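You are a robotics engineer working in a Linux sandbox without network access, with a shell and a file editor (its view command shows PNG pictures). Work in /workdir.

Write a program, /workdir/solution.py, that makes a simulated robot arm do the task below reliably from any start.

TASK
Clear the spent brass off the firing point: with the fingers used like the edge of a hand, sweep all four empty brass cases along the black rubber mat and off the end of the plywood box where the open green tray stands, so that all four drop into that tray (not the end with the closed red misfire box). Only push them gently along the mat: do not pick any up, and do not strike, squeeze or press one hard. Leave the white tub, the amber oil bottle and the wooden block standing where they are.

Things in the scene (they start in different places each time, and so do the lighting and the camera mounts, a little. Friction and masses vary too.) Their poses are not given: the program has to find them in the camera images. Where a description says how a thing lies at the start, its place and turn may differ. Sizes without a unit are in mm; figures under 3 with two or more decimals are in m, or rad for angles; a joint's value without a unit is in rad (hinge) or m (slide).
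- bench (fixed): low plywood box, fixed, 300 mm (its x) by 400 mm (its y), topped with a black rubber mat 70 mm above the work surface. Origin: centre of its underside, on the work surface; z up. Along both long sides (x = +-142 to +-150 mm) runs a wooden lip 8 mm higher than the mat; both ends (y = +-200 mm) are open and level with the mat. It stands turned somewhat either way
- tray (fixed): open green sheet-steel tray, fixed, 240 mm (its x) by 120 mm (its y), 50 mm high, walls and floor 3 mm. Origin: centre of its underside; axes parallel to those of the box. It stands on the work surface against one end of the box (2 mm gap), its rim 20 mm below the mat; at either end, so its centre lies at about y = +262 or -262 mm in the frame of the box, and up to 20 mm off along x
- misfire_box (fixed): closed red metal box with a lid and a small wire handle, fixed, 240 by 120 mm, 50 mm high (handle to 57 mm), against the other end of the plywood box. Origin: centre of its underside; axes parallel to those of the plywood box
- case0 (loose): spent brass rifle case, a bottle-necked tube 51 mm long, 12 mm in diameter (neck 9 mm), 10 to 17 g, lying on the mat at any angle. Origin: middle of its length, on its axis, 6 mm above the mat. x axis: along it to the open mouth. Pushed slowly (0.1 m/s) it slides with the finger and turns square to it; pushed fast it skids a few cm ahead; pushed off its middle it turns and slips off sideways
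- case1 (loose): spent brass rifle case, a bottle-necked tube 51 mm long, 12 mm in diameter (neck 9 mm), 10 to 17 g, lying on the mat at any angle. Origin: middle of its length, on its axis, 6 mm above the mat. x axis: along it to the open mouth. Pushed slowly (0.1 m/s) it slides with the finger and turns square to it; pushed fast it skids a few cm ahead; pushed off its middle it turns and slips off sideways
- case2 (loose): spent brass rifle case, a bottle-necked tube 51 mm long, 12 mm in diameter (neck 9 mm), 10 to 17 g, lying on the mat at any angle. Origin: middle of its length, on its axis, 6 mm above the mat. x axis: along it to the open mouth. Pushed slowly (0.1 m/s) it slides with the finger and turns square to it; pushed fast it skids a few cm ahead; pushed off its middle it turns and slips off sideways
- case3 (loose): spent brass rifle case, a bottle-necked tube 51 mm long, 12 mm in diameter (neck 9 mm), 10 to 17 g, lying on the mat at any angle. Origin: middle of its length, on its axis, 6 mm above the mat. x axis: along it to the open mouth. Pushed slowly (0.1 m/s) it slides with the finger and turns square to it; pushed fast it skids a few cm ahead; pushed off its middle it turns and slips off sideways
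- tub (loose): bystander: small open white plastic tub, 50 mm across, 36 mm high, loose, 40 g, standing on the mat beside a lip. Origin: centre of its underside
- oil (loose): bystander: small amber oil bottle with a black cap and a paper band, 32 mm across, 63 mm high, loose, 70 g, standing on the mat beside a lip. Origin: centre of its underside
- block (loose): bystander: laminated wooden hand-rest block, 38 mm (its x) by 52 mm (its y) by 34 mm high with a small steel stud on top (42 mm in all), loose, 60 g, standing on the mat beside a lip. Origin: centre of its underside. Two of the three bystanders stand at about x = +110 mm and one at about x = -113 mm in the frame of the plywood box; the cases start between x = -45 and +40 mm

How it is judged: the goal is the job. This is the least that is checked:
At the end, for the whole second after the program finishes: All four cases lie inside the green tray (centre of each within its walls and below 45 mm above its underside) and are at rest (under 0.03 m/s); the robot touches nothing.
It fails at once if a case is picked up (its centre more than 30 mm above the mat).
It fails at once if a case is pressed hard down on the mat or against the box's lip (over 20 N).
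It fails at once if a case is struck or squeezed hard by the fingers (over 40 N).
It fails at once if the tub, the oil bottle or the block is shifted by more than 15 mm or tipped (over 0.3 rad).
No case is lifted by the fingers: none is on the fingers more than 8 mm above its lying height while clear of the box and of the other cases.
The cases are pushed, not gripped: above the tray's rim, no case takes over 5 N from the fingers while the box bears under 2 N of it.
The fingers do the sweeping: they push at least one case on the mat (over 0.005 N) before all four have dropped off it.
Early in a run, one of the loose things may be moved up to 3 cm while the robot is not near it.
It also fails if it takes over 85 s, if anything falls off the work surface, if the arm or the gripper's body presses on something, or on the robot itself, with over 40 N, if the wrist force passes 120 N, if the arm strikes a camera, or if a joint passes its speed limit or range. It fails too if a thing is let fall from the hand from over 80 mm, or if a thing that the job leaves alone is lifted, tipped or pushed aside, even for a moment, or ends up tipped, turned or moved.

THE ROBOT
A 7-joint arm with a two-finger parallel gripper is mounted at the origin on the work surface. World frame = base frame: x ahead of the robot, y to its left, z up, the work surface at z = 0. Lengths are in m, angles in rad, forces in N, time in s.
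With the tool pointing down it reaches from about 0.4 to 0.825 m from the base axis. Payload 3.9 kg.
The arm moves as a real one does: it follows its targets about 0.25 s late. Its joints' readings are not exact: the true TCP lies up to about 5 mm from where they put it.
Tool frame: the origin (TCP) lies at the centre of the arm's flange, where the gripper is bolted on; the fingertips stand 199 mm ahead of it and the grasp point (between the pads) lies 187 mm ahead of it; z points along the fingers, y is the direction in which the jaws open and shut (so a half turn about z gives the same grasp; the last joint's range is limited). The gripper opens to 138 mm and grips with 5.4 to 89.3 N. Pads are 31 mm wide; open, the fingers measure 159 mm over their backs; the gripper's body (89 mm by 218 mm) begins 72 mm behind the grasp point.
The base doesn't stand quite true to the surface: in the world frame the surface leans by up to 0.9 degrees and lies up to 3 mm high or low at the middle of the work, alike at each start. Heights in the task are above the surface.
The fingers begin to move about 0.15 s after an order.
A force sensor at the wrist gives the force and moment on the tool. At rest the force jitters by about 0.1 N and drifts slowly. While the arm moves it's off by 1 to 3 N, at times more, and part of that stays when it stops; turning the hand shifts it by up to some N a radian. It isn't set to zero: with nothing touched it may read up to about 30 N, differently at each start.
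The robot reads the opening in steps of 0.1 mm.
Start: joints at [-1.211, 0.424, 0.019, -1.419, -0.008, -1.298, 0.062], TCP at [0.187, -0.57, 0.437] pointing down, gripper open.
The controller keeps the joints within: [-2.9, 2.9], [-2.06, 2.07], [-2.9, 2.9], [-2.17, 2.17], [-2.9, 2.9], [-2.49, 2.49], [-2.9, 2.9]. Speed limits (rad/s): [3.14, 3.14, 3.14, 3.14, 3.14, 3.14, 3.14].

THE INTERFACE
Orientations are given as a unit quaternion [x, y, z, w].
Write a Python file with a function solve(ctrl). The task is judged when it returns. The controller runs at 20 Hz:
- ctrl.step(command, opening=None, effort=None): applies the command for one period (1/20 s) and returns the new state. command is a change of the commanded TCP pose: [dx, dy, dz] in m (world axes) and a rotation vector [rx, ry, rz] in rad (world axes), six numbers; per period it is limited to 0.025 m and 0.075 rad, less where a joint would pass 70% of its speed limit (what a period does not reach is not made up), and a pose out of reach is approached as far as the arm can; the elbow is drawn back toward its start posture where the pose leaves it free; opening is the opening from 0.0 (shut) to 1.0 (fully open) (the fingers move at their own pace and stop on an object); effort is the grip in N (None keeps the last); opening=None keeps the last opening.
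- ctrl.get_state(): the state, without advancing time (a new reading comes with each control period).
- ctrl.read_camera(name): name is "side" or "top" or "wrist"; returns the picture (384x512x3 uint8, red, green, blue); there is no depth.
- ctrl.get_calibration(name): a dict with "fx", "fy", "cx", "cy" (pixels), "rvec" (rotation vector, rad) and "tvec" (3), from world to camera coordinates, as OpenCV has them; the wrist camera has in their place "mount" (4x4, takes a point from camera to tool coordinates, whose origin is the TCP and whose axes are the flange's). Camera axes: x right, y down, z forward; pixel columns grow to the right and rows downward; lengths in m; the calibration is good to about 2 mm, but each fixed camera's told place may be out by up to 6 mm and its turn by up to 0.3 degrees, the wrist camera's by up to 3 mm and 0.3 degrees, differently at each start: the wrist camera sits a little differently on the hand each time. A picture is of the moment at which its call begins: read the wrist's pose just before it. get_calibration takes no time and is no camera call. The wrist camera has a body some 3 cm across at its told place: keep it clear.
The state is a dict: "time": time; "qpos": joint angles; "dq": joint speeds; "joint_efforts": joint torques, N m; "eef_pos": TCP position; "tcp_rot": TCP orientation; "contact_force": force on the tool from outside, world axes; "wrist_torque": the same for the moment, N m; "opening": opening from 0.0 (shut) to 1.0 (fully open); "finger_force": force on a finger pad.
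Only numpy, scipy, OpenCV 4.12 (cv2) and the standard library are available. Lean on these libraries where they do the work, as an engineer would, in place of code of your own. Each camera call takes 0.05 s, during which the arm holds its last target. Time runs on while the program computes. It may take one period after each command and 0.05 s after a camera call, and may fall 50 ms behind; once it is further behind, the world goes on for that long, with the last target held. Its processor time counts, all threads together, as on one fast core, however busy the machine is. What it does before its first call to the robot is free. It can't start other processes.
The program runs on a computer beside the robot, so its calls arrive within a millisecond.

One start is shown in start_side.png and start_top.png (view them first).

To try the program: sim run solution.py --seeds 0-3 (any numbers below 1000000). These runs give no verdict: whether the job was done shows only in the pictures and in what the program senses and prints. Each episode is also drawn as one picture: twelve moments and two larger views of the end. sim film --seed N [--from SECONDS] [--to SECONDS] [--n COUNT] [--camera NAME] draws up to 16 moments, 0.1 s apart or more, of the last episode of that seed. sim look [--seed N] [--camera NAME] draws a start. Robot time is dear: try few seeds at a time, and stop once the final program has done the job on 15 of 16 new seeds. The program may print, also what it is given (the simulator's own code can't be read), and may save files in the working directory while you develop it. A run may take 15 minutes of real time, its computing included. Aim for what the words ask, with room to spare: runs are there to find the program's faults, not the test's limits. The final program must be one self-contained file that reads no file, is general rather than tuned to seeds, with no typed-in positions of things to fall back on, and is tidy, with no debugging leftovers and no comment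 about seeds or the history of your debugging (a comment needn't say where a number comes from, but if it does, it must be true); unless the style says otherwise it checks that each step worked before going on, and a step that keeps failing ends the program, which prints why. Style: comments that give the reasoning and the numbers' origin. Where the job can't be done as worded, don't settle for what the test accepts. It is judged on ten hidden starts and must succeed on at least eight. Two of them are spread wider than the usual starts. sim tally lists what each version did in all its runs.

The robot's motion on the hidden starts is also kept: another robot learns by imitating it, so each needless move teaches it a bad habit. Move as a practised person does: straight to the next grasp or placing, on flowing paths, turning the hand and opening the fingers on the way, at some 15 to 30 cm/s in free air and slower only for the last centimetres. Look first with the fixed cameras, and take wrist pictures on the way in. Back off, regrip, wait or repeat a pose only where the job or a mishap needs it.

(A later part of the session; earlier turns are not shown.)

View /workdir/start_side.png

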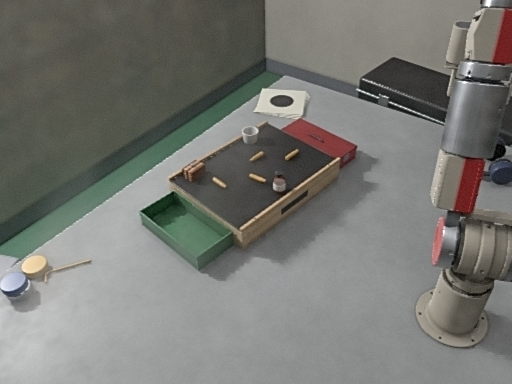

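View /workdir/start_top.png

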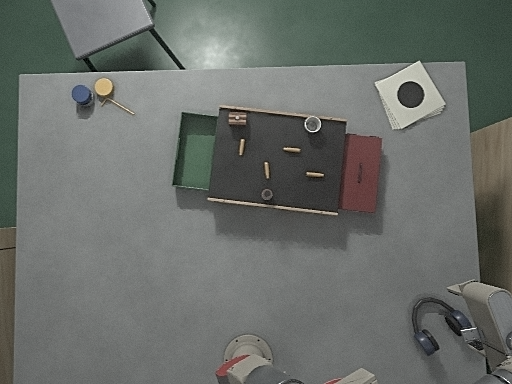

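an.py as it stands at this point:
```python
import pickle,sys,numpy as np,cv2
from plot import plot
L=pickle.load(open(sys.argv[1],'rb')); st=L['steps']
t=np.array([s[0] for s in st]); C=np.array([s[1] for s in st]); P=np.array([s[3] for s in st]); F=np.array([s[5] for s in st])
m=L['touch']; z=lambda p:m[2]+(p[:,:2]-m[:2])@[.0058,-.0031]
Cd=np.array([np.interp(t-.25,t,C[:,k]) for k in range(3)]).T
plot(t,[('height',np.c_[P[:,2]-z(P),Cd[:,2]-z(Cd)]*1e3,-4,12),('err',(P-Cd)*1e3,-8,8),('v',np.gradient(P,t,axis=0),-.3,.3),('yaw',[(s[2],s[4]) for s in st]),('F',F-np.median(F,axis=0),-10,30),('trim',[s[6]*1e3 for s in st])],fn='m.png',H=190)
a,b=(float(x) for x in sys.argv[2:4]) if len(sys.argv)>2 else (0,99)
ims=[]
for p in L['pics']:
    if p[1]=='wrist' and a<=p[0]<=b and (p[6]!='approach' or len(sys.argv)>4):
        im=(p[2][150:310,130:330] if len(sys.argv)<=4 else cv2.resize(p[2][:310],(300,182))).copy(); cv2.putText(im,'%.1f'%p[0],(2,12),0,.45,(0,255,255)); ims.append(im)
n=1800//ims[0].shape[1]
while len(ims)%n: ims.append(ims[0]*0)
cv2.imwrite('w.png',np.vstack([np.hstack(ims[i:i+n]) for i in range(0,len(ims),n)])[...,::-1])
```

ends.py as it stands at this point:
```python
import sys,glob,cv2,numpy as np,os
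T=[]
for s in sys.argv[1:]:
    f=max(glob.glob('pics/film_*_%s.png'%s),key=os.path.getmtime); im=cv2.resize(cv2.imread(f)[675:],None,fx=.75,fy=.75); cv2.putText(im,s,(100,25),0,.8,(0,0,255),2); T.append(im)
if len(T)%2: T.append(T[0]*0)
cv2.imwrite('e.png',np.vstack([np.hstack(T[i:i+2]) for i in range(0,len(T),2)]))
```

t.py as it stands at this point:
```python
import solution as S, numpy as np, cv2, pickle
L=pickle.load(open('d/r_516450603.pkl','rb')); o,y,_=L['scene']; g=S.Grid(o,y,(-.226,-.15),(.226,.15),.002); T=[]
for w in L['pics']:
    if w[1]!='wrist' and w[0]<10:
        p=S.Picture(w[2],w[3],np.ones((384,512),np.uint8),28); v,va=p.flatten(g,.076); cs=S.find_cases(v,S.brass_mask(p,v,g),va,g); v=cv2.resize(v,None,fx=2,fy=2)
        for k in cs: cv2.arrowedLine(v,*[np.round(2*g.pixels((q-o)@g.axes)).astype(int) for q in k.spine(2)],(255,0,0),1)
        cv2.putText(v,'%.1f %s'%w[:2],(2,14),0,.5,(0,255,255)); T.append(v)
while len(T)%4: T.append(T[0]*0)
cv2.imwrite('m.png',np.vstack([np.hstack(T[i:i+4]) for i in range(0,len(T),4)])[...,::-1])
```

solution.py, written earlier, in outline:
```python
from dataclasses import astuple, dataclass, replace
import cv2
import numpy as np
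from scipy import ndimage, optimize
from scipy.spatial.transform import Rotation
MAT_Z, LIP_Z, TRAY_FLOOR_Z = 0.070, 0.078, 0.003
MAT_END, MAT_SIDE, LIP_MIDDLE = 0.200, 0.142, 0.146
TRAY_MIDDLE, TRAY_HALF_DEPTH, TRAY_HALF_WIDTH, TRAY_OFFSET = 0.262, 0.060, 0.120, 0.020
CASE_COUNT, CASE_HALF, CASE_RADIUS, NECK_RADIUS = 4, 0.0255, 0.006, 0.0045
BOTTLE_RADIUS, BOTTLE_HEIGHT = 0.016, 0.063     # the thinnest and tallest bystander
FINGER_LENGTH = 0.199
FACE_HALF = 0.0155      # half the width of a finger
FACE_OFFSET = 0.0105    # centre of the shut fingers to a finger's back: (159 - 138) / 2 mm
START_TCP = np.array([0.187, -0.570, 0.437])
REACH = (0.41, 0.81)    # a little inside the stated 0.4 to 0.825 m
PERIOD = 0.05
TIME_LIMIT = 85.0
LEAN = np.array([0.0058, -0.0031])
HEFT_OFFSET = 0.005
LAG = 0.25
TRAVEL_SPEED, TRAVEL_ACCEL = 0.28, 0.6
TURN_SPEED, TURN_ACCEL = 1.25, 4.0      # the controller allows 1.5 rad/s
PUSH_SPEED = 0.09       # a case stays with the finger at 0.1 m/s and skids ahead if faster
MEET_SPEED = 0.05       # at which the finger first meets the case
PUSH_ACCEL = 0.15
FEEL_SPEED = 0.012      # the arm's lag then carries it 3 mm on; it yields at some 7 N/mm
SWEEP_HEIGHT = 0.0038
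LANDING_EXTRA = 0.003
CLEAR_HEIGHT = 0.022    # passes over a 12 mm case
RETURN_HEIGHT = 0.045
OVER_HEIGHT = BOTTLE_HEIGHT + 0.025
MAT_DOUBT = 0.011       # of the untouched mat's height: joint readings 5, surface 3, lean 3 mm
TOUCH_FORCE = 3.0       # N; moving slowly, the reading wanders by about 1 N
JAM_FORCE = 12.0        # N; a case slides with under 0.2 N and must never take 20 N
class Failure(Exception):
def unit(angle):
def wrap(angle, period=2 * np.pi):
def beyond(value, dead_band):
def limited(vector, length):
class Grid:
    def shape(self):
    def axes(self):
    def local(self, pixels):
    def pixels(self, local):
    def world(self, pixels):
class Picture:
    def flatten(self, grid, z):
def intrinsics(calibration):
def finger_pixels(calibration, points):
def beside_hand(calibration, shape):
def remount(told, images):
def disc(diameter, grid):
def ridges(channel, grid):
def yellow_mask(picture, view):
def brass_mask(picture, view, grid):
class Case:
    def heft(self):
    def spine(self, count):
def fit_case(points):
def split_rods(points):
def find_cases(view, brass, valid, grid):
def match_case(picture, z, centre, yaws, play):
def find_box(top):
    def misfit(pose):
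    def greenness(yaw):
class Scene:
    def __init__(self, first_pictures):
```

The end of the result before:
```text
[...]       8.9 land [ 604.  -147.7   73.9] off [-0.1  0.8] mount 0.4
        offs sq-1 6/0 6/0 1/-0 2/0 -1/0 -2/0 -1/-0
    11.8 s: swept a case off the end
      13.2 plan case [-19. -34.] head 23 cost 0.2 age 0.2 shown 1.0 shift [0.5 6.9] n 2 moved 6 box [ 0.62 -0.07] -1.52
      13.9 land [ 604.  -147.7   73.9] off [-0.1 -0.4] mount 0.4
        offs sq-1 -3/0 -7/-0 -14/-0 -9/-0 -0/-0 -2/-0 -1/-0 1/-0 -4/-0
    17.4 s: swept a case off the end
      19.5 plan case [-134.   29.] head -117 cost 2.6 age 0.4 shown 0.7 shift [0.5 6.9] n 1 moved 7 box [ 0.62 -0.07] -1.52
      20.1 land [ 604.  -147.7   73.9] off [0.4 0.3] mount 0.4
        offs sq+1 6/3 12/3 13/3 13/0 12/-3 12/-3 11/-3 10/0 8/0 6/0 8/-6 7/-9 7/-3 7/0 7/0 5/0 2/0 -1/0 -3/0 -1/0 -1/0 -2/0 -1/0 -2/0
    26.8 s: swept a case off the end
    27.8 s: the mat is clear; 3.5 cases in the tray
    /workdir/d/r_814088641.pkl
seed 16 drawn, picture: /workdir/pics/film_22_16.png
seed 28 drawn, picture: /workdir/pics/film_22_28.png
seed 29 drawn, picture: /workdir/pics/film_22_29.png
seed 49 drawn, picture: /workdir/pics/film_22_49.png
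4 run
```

```bash
cd /workdir; python3 an.py d/r_800152442.pkl; mv m.png m0.png; python3 an.py d/r_809594500.pkl 0 19; python3 ends.py 29 16
```

View /workdir/w.png

View /workdir/m.png

View /workdir/e.png

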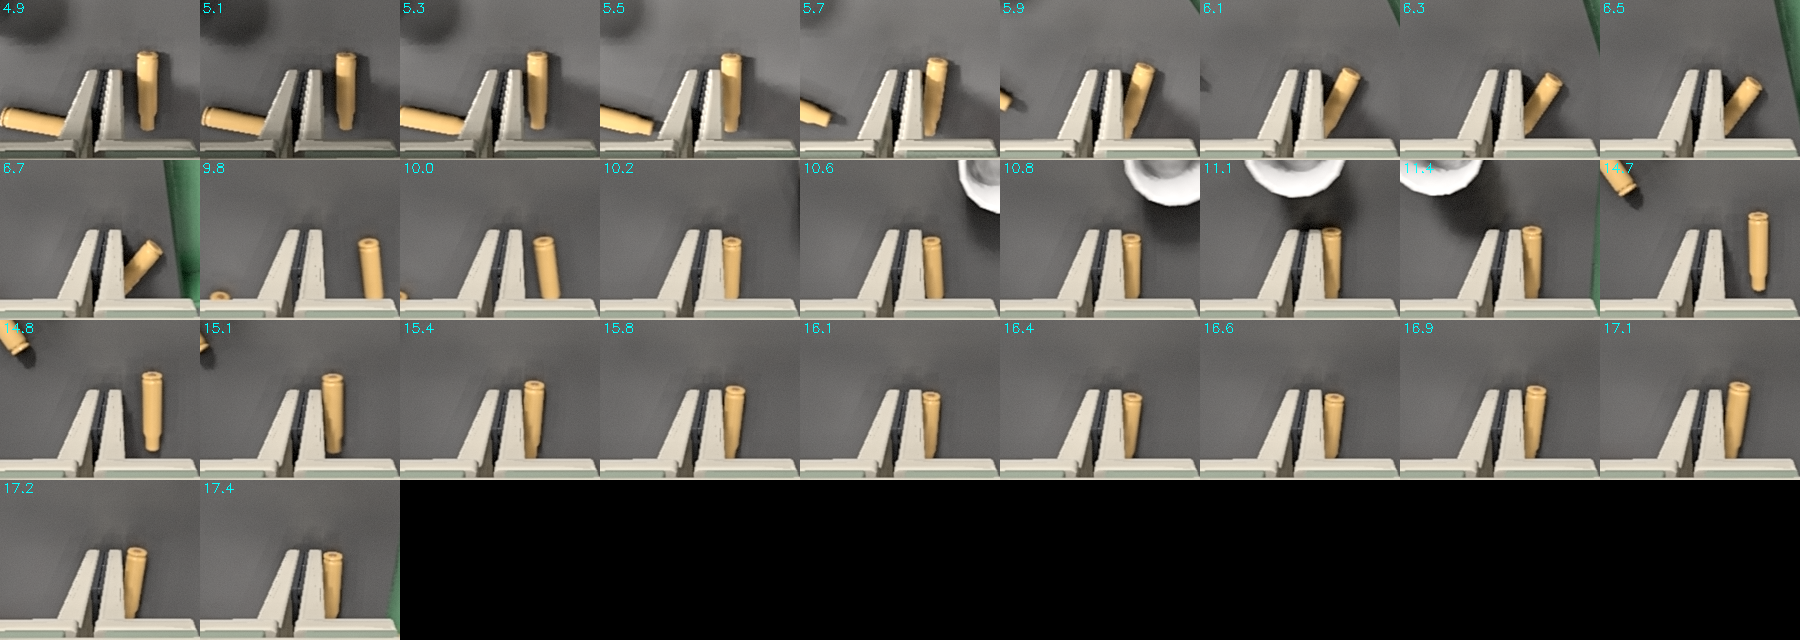

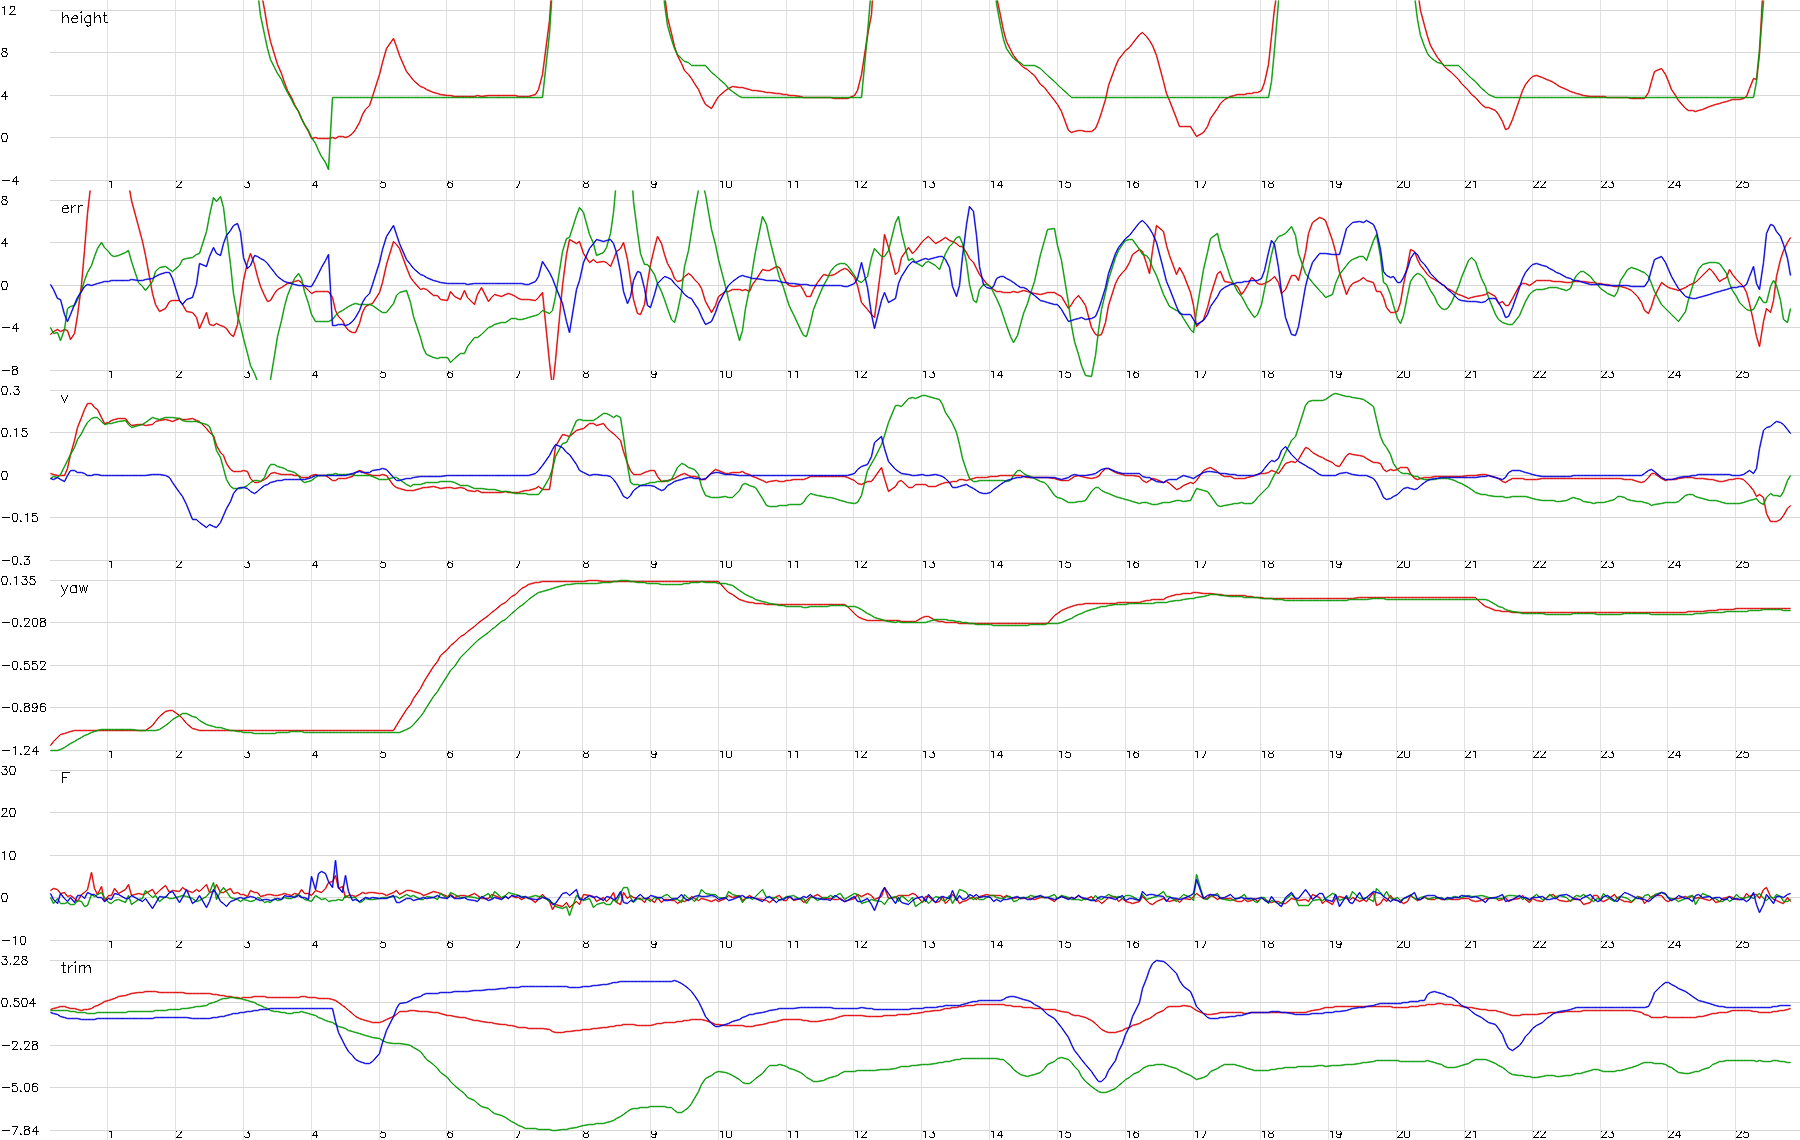

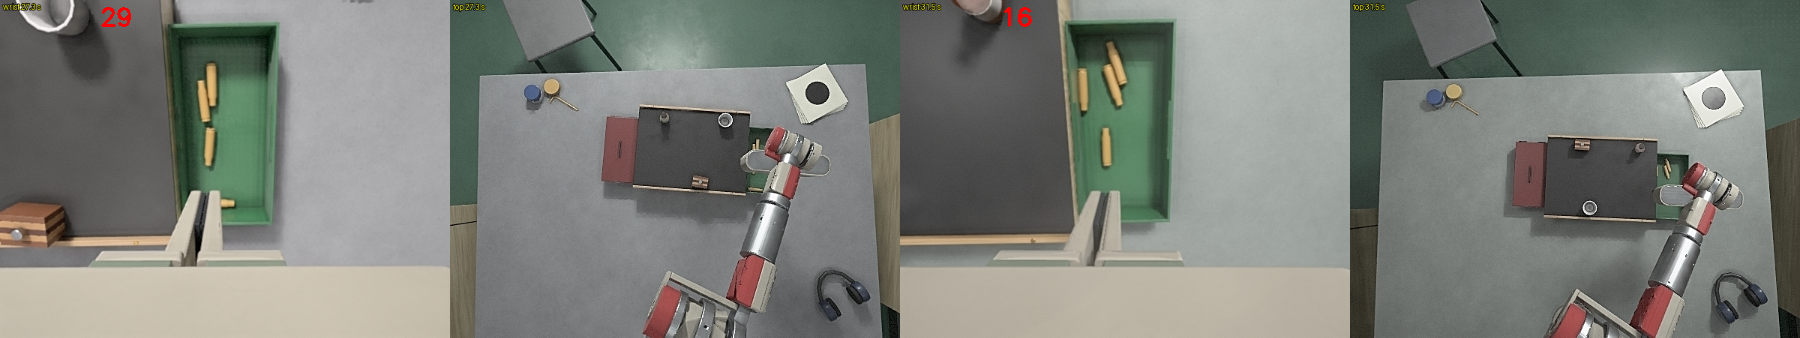

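```bash
cd /workdir; cat > ext2.py <<'E'
import solution as S, numpy as np, pickle,sys,glob,os
from solution import unit,wrap
rows=[]
for fi,f in enumerate(sorted(glob.glob('d/r_*'),key=os.path.getmtime)):
    L=pickle.load(open(f,'rb'))
    if 'cal' not in L: continue
    m=S.beside_hand(L['cal']['wrist'],(384,512)); o,y,_=L['scene']; tc=L['touch']; st=np.array([(s[0],s[3][2]-tc[2]-(s[3][:2]-tc[:2])@S.LEAN) for s in L['steps']])
    for k,(name,t0,t1,_) in enumerate(L['ev']):
        if name!='push': continue
        prev=None
        for w in L['pics']:
            if w[1]!='wrist' or not t0<=w[0]<t1: continue
            fw=y+w[5]-wrap(y+np.pi/2,np.pi); p=S.Picture(w[2],w[3],m,60); tip=w[4][:2]; z=tc[2]+(tip-tc[:2])@S.LEAN
            a=np.radians(np.arange(-22,23,2))
            c=S.match_case(p,z,tip+.024*unit(fw),np.r_[fw+np.pi/2+a,fw-np.pi/2+a] if prev is None else prev[1].yaw+np.radians(np.arange(-20,20.5,1)),.025)
            if c is None: continue
            sq=np.sign(np.sin(c.yaw-fw)); off=(c.heft-tip)@unit(fw+np.pi/2); sk=wrap(c.yaw-fw-sq*np.pi/2)
            cur=(w[0],c,off,sk,fw,(c.heft-tip)@unit(fw))
            if prev is not None:
                d=(c.heft-prev[1].heft)@unit(fw+sk)
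                # signs: + = turning with the neck outside
                if d>.004 and prev[5]<.026: rows.append((fi,k,w[0],-sq*(off+prev[2])*500,sq*np.degrees(sk+prev[3])/2,-sq*(c.yaw-prev[1].yaw)/d,-sq*(fw-prev[4])/d,d*1e3,d/(w[0]-prev[0])*1e3,np.interp(w[0]-.1,*st.T)*1e3))
            prev=cur
R=np.array(rows); np.save('d/R.npy',R)
E
python3 ext2.py; cat > t.py <<'E'
import numpy as np
R=np.load('d/R.npy'); np.set_printoptions(suppress=True,precision=1,linewidth=200)
for name,sg in (('neck out',1),('base out',-1)):
    print(name,'rows: bias; cols: lag deg; mean kappa (n)')
    e=[-3,1.5,4,8,13,20,45]
    print('      ',*['%9s'%('%g..%g'%(a,b)) for a,b in zip(e,e[1:])])
    for lo in range(-12,20,3):
        r=[]
        for a,b in zip(e,e[1:]):
            m=(sg*R[:,3]>=lo)&(sg*R[:,3]<lo+3)&(sg*R[:,4]>=a)&(sg*R[:,4]<b)&((sg*R[:,6]>9)|(a>2))
            r.append('%5.0f(%2d)'%(sg*np.average(R[m,5],weights=R[m,7]),m.sum()) if m.any() else ' '*9)
        print('%3d   '%lo,*r)
m=(R[:,4]>7)&(R[:,3]>-2); print(R[m])
import solution as S, cv2, pickle
L=pickle.load(open('d/r_809594500.pkl','rb')); o,y,_=L['scene']; g=S.Grid(o,y,(-.226,-.138),(.226,.138),.002); T=[]
for w in L['pics'][-3:]:
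        p=S.Picture(w[2],w[3],np.ones((384,512),np.uint8),60 if w[1]=='wrist' else 28); v,va=p.flatten(g,.076); cs=S.find_cases(v,S.brass_mask(p,v,g)&va,va,g); v=cv2.resize(v,None,fx=2,fy=2)
        for k in cs: cv2.arrowedLine(v,*[np.round(2*g.pixels((q-o)@g.axes)).astype(int) for q in k.spine(2)],(255,0,0),1)
        cv2.putText(v,'%.1f %s'%w[:2],(2,14),0,.5,(0,255,255)); T.append(v)
cv2.imwrite('m.png',np.hstack(T)[...,::-1])
E
python3 t.py
```

View /workdir/m.png

```text
neck out rows: bias; cols: lag deg; mean kappa (n)
         -3..1.5    1.5..4      4..8     8..13    13..20    20..45
-12                                                0( 1)     2( 2)
 -9                           -4( 3)    -1( 2)    -1( 1)     4( 1)
 -6                            2( 5)     1( 1)               1( 1)
 -3                            0( 4)    10( 1)     3( 1)          
  0                 10( 2)               0( 1)               7( 2)
  3       17( 2)    13( 9)    22( 9)    25( 3)                    
  6        7( 4)    11( 5)    22( 9)    17( 8)    21( 1)     3( 1)
  9                  7( 4)    15( 3)    22( 1)                    
 12       17( 1)    11( 1)              17( 2)     9( 1)          
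 15                                                               
 18                                                               
base out rows: bias; cols: lag deg; mean kappa (n)
         -3..1.5    1.5..4      4..8     8..13    13..20    20..45
-12                                                1( 1)          
 -9                                     -0( 1)                    
 -6                                                               
 -3                            5( 3)                              
  0                 16( 1)    15( 2)                              
  3       16( 4)    14( 2)    18( 1)                              
  6       18(39)    16(24)    25( 5)                              
  9       16(11)    19(19)    19( 2)    20( 3)                    
 12       13( 5)    14( 1)              21( 2)                    
 15        2( 1)               8( 1)     5( 1)                    
 18                                                               
[[ 3.   2.   6.2  6.9 10.1  2.5 23.4  6.9 34.3  4.4]
 [ 3.   2.   6.5  6.9 13.7 21.  19.1  8.3 41.5  4.1]
 [ 3.   2.   6.7  3.7 12.3 19.4 16.   9.9 49.5  3.9]
 [ 3.   2.   6.8 -0.8 11.2 10.3  9.9 15.3 76.6  3.9]
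 [ 4.   5.  10.3  6.8  7.1 12.2 17.8  8.6 42.8  3.5]
 [ 4.   5.  10.6  5.7  8.  24.  21.7  7.3 36.4  3.7]
 [ 4.  17.  31.1  7.4  7.7 15.8 23.5  6.6 33.1  3.8]
 [ 4.  17.  31.3  6.8  8.2 28.9 24.   6.6 33.2  3.8]
 [ 5.   2.   6.2  8.8  9.7  2.6 26.3  6.8 34.2  4.4]
 [ 5.   2.   6.5  8.5 12.3 26.6 18.2  8.5 42.6  4.1]
 [ 7.   5.  10.4  6.3  8.7  6.9 17.2 10.1 50.3  3.7]
 [ 7.   5.  10.7  4.5 10.8 27.  23.2  7.8 38.8  3.8]
 [ 7.   5.  10.8  5.   8.2 31.4 23.5  7.8 38.9  3.7]
 [ 7.  11.  22.8 10.6  7.2  9.7 19.4  9.  44.8  3.9]
 [ 7.  11.  22.9  8.4  9.8 22.1 22.9  7.9 39.5  3.9]
 [ 7.  11.  23.1  7.4  9.2 28.1 24.5  7.5 37.3  3.8]
 [ 8.   5.  10.8  8.4  9.9 18.6  1.9  6.6 32.9  4.4]
 [11.   2.   5.  13.9  9.  36.1 -0.2  4.8 24.2  4.3]
 [11.   2.   5.8 13.7  8.5  5.9 19.4  8.9 44.5  3.2]
 [11.   2.   6.  12.9 14.7  9.2 19.4  9.5 47.3  3.2]
 [11.   2.   6.2  8.8 21.8  3.3 17.3 10.6 53.2  3.2]
 [11.   2.   6.8  1.1 24.1 22.9 16.8  9.9 49.5  3.3]
 [11.   2.   7.   1.1 27.9 -3.5  9.3 14.9 74.4  3.3]
 [11.  11.  22.2 10.7 11.5 21.7  4.9 16.1 45.9  3.3]
 [16.   2.   5.9  0.5 10.5  0.  14.2 11.6 58.2  4.3]
 [16.   8.  17.2 -0.5  7.7  1.9  1.9  9.3 46.3  0.6]]
```

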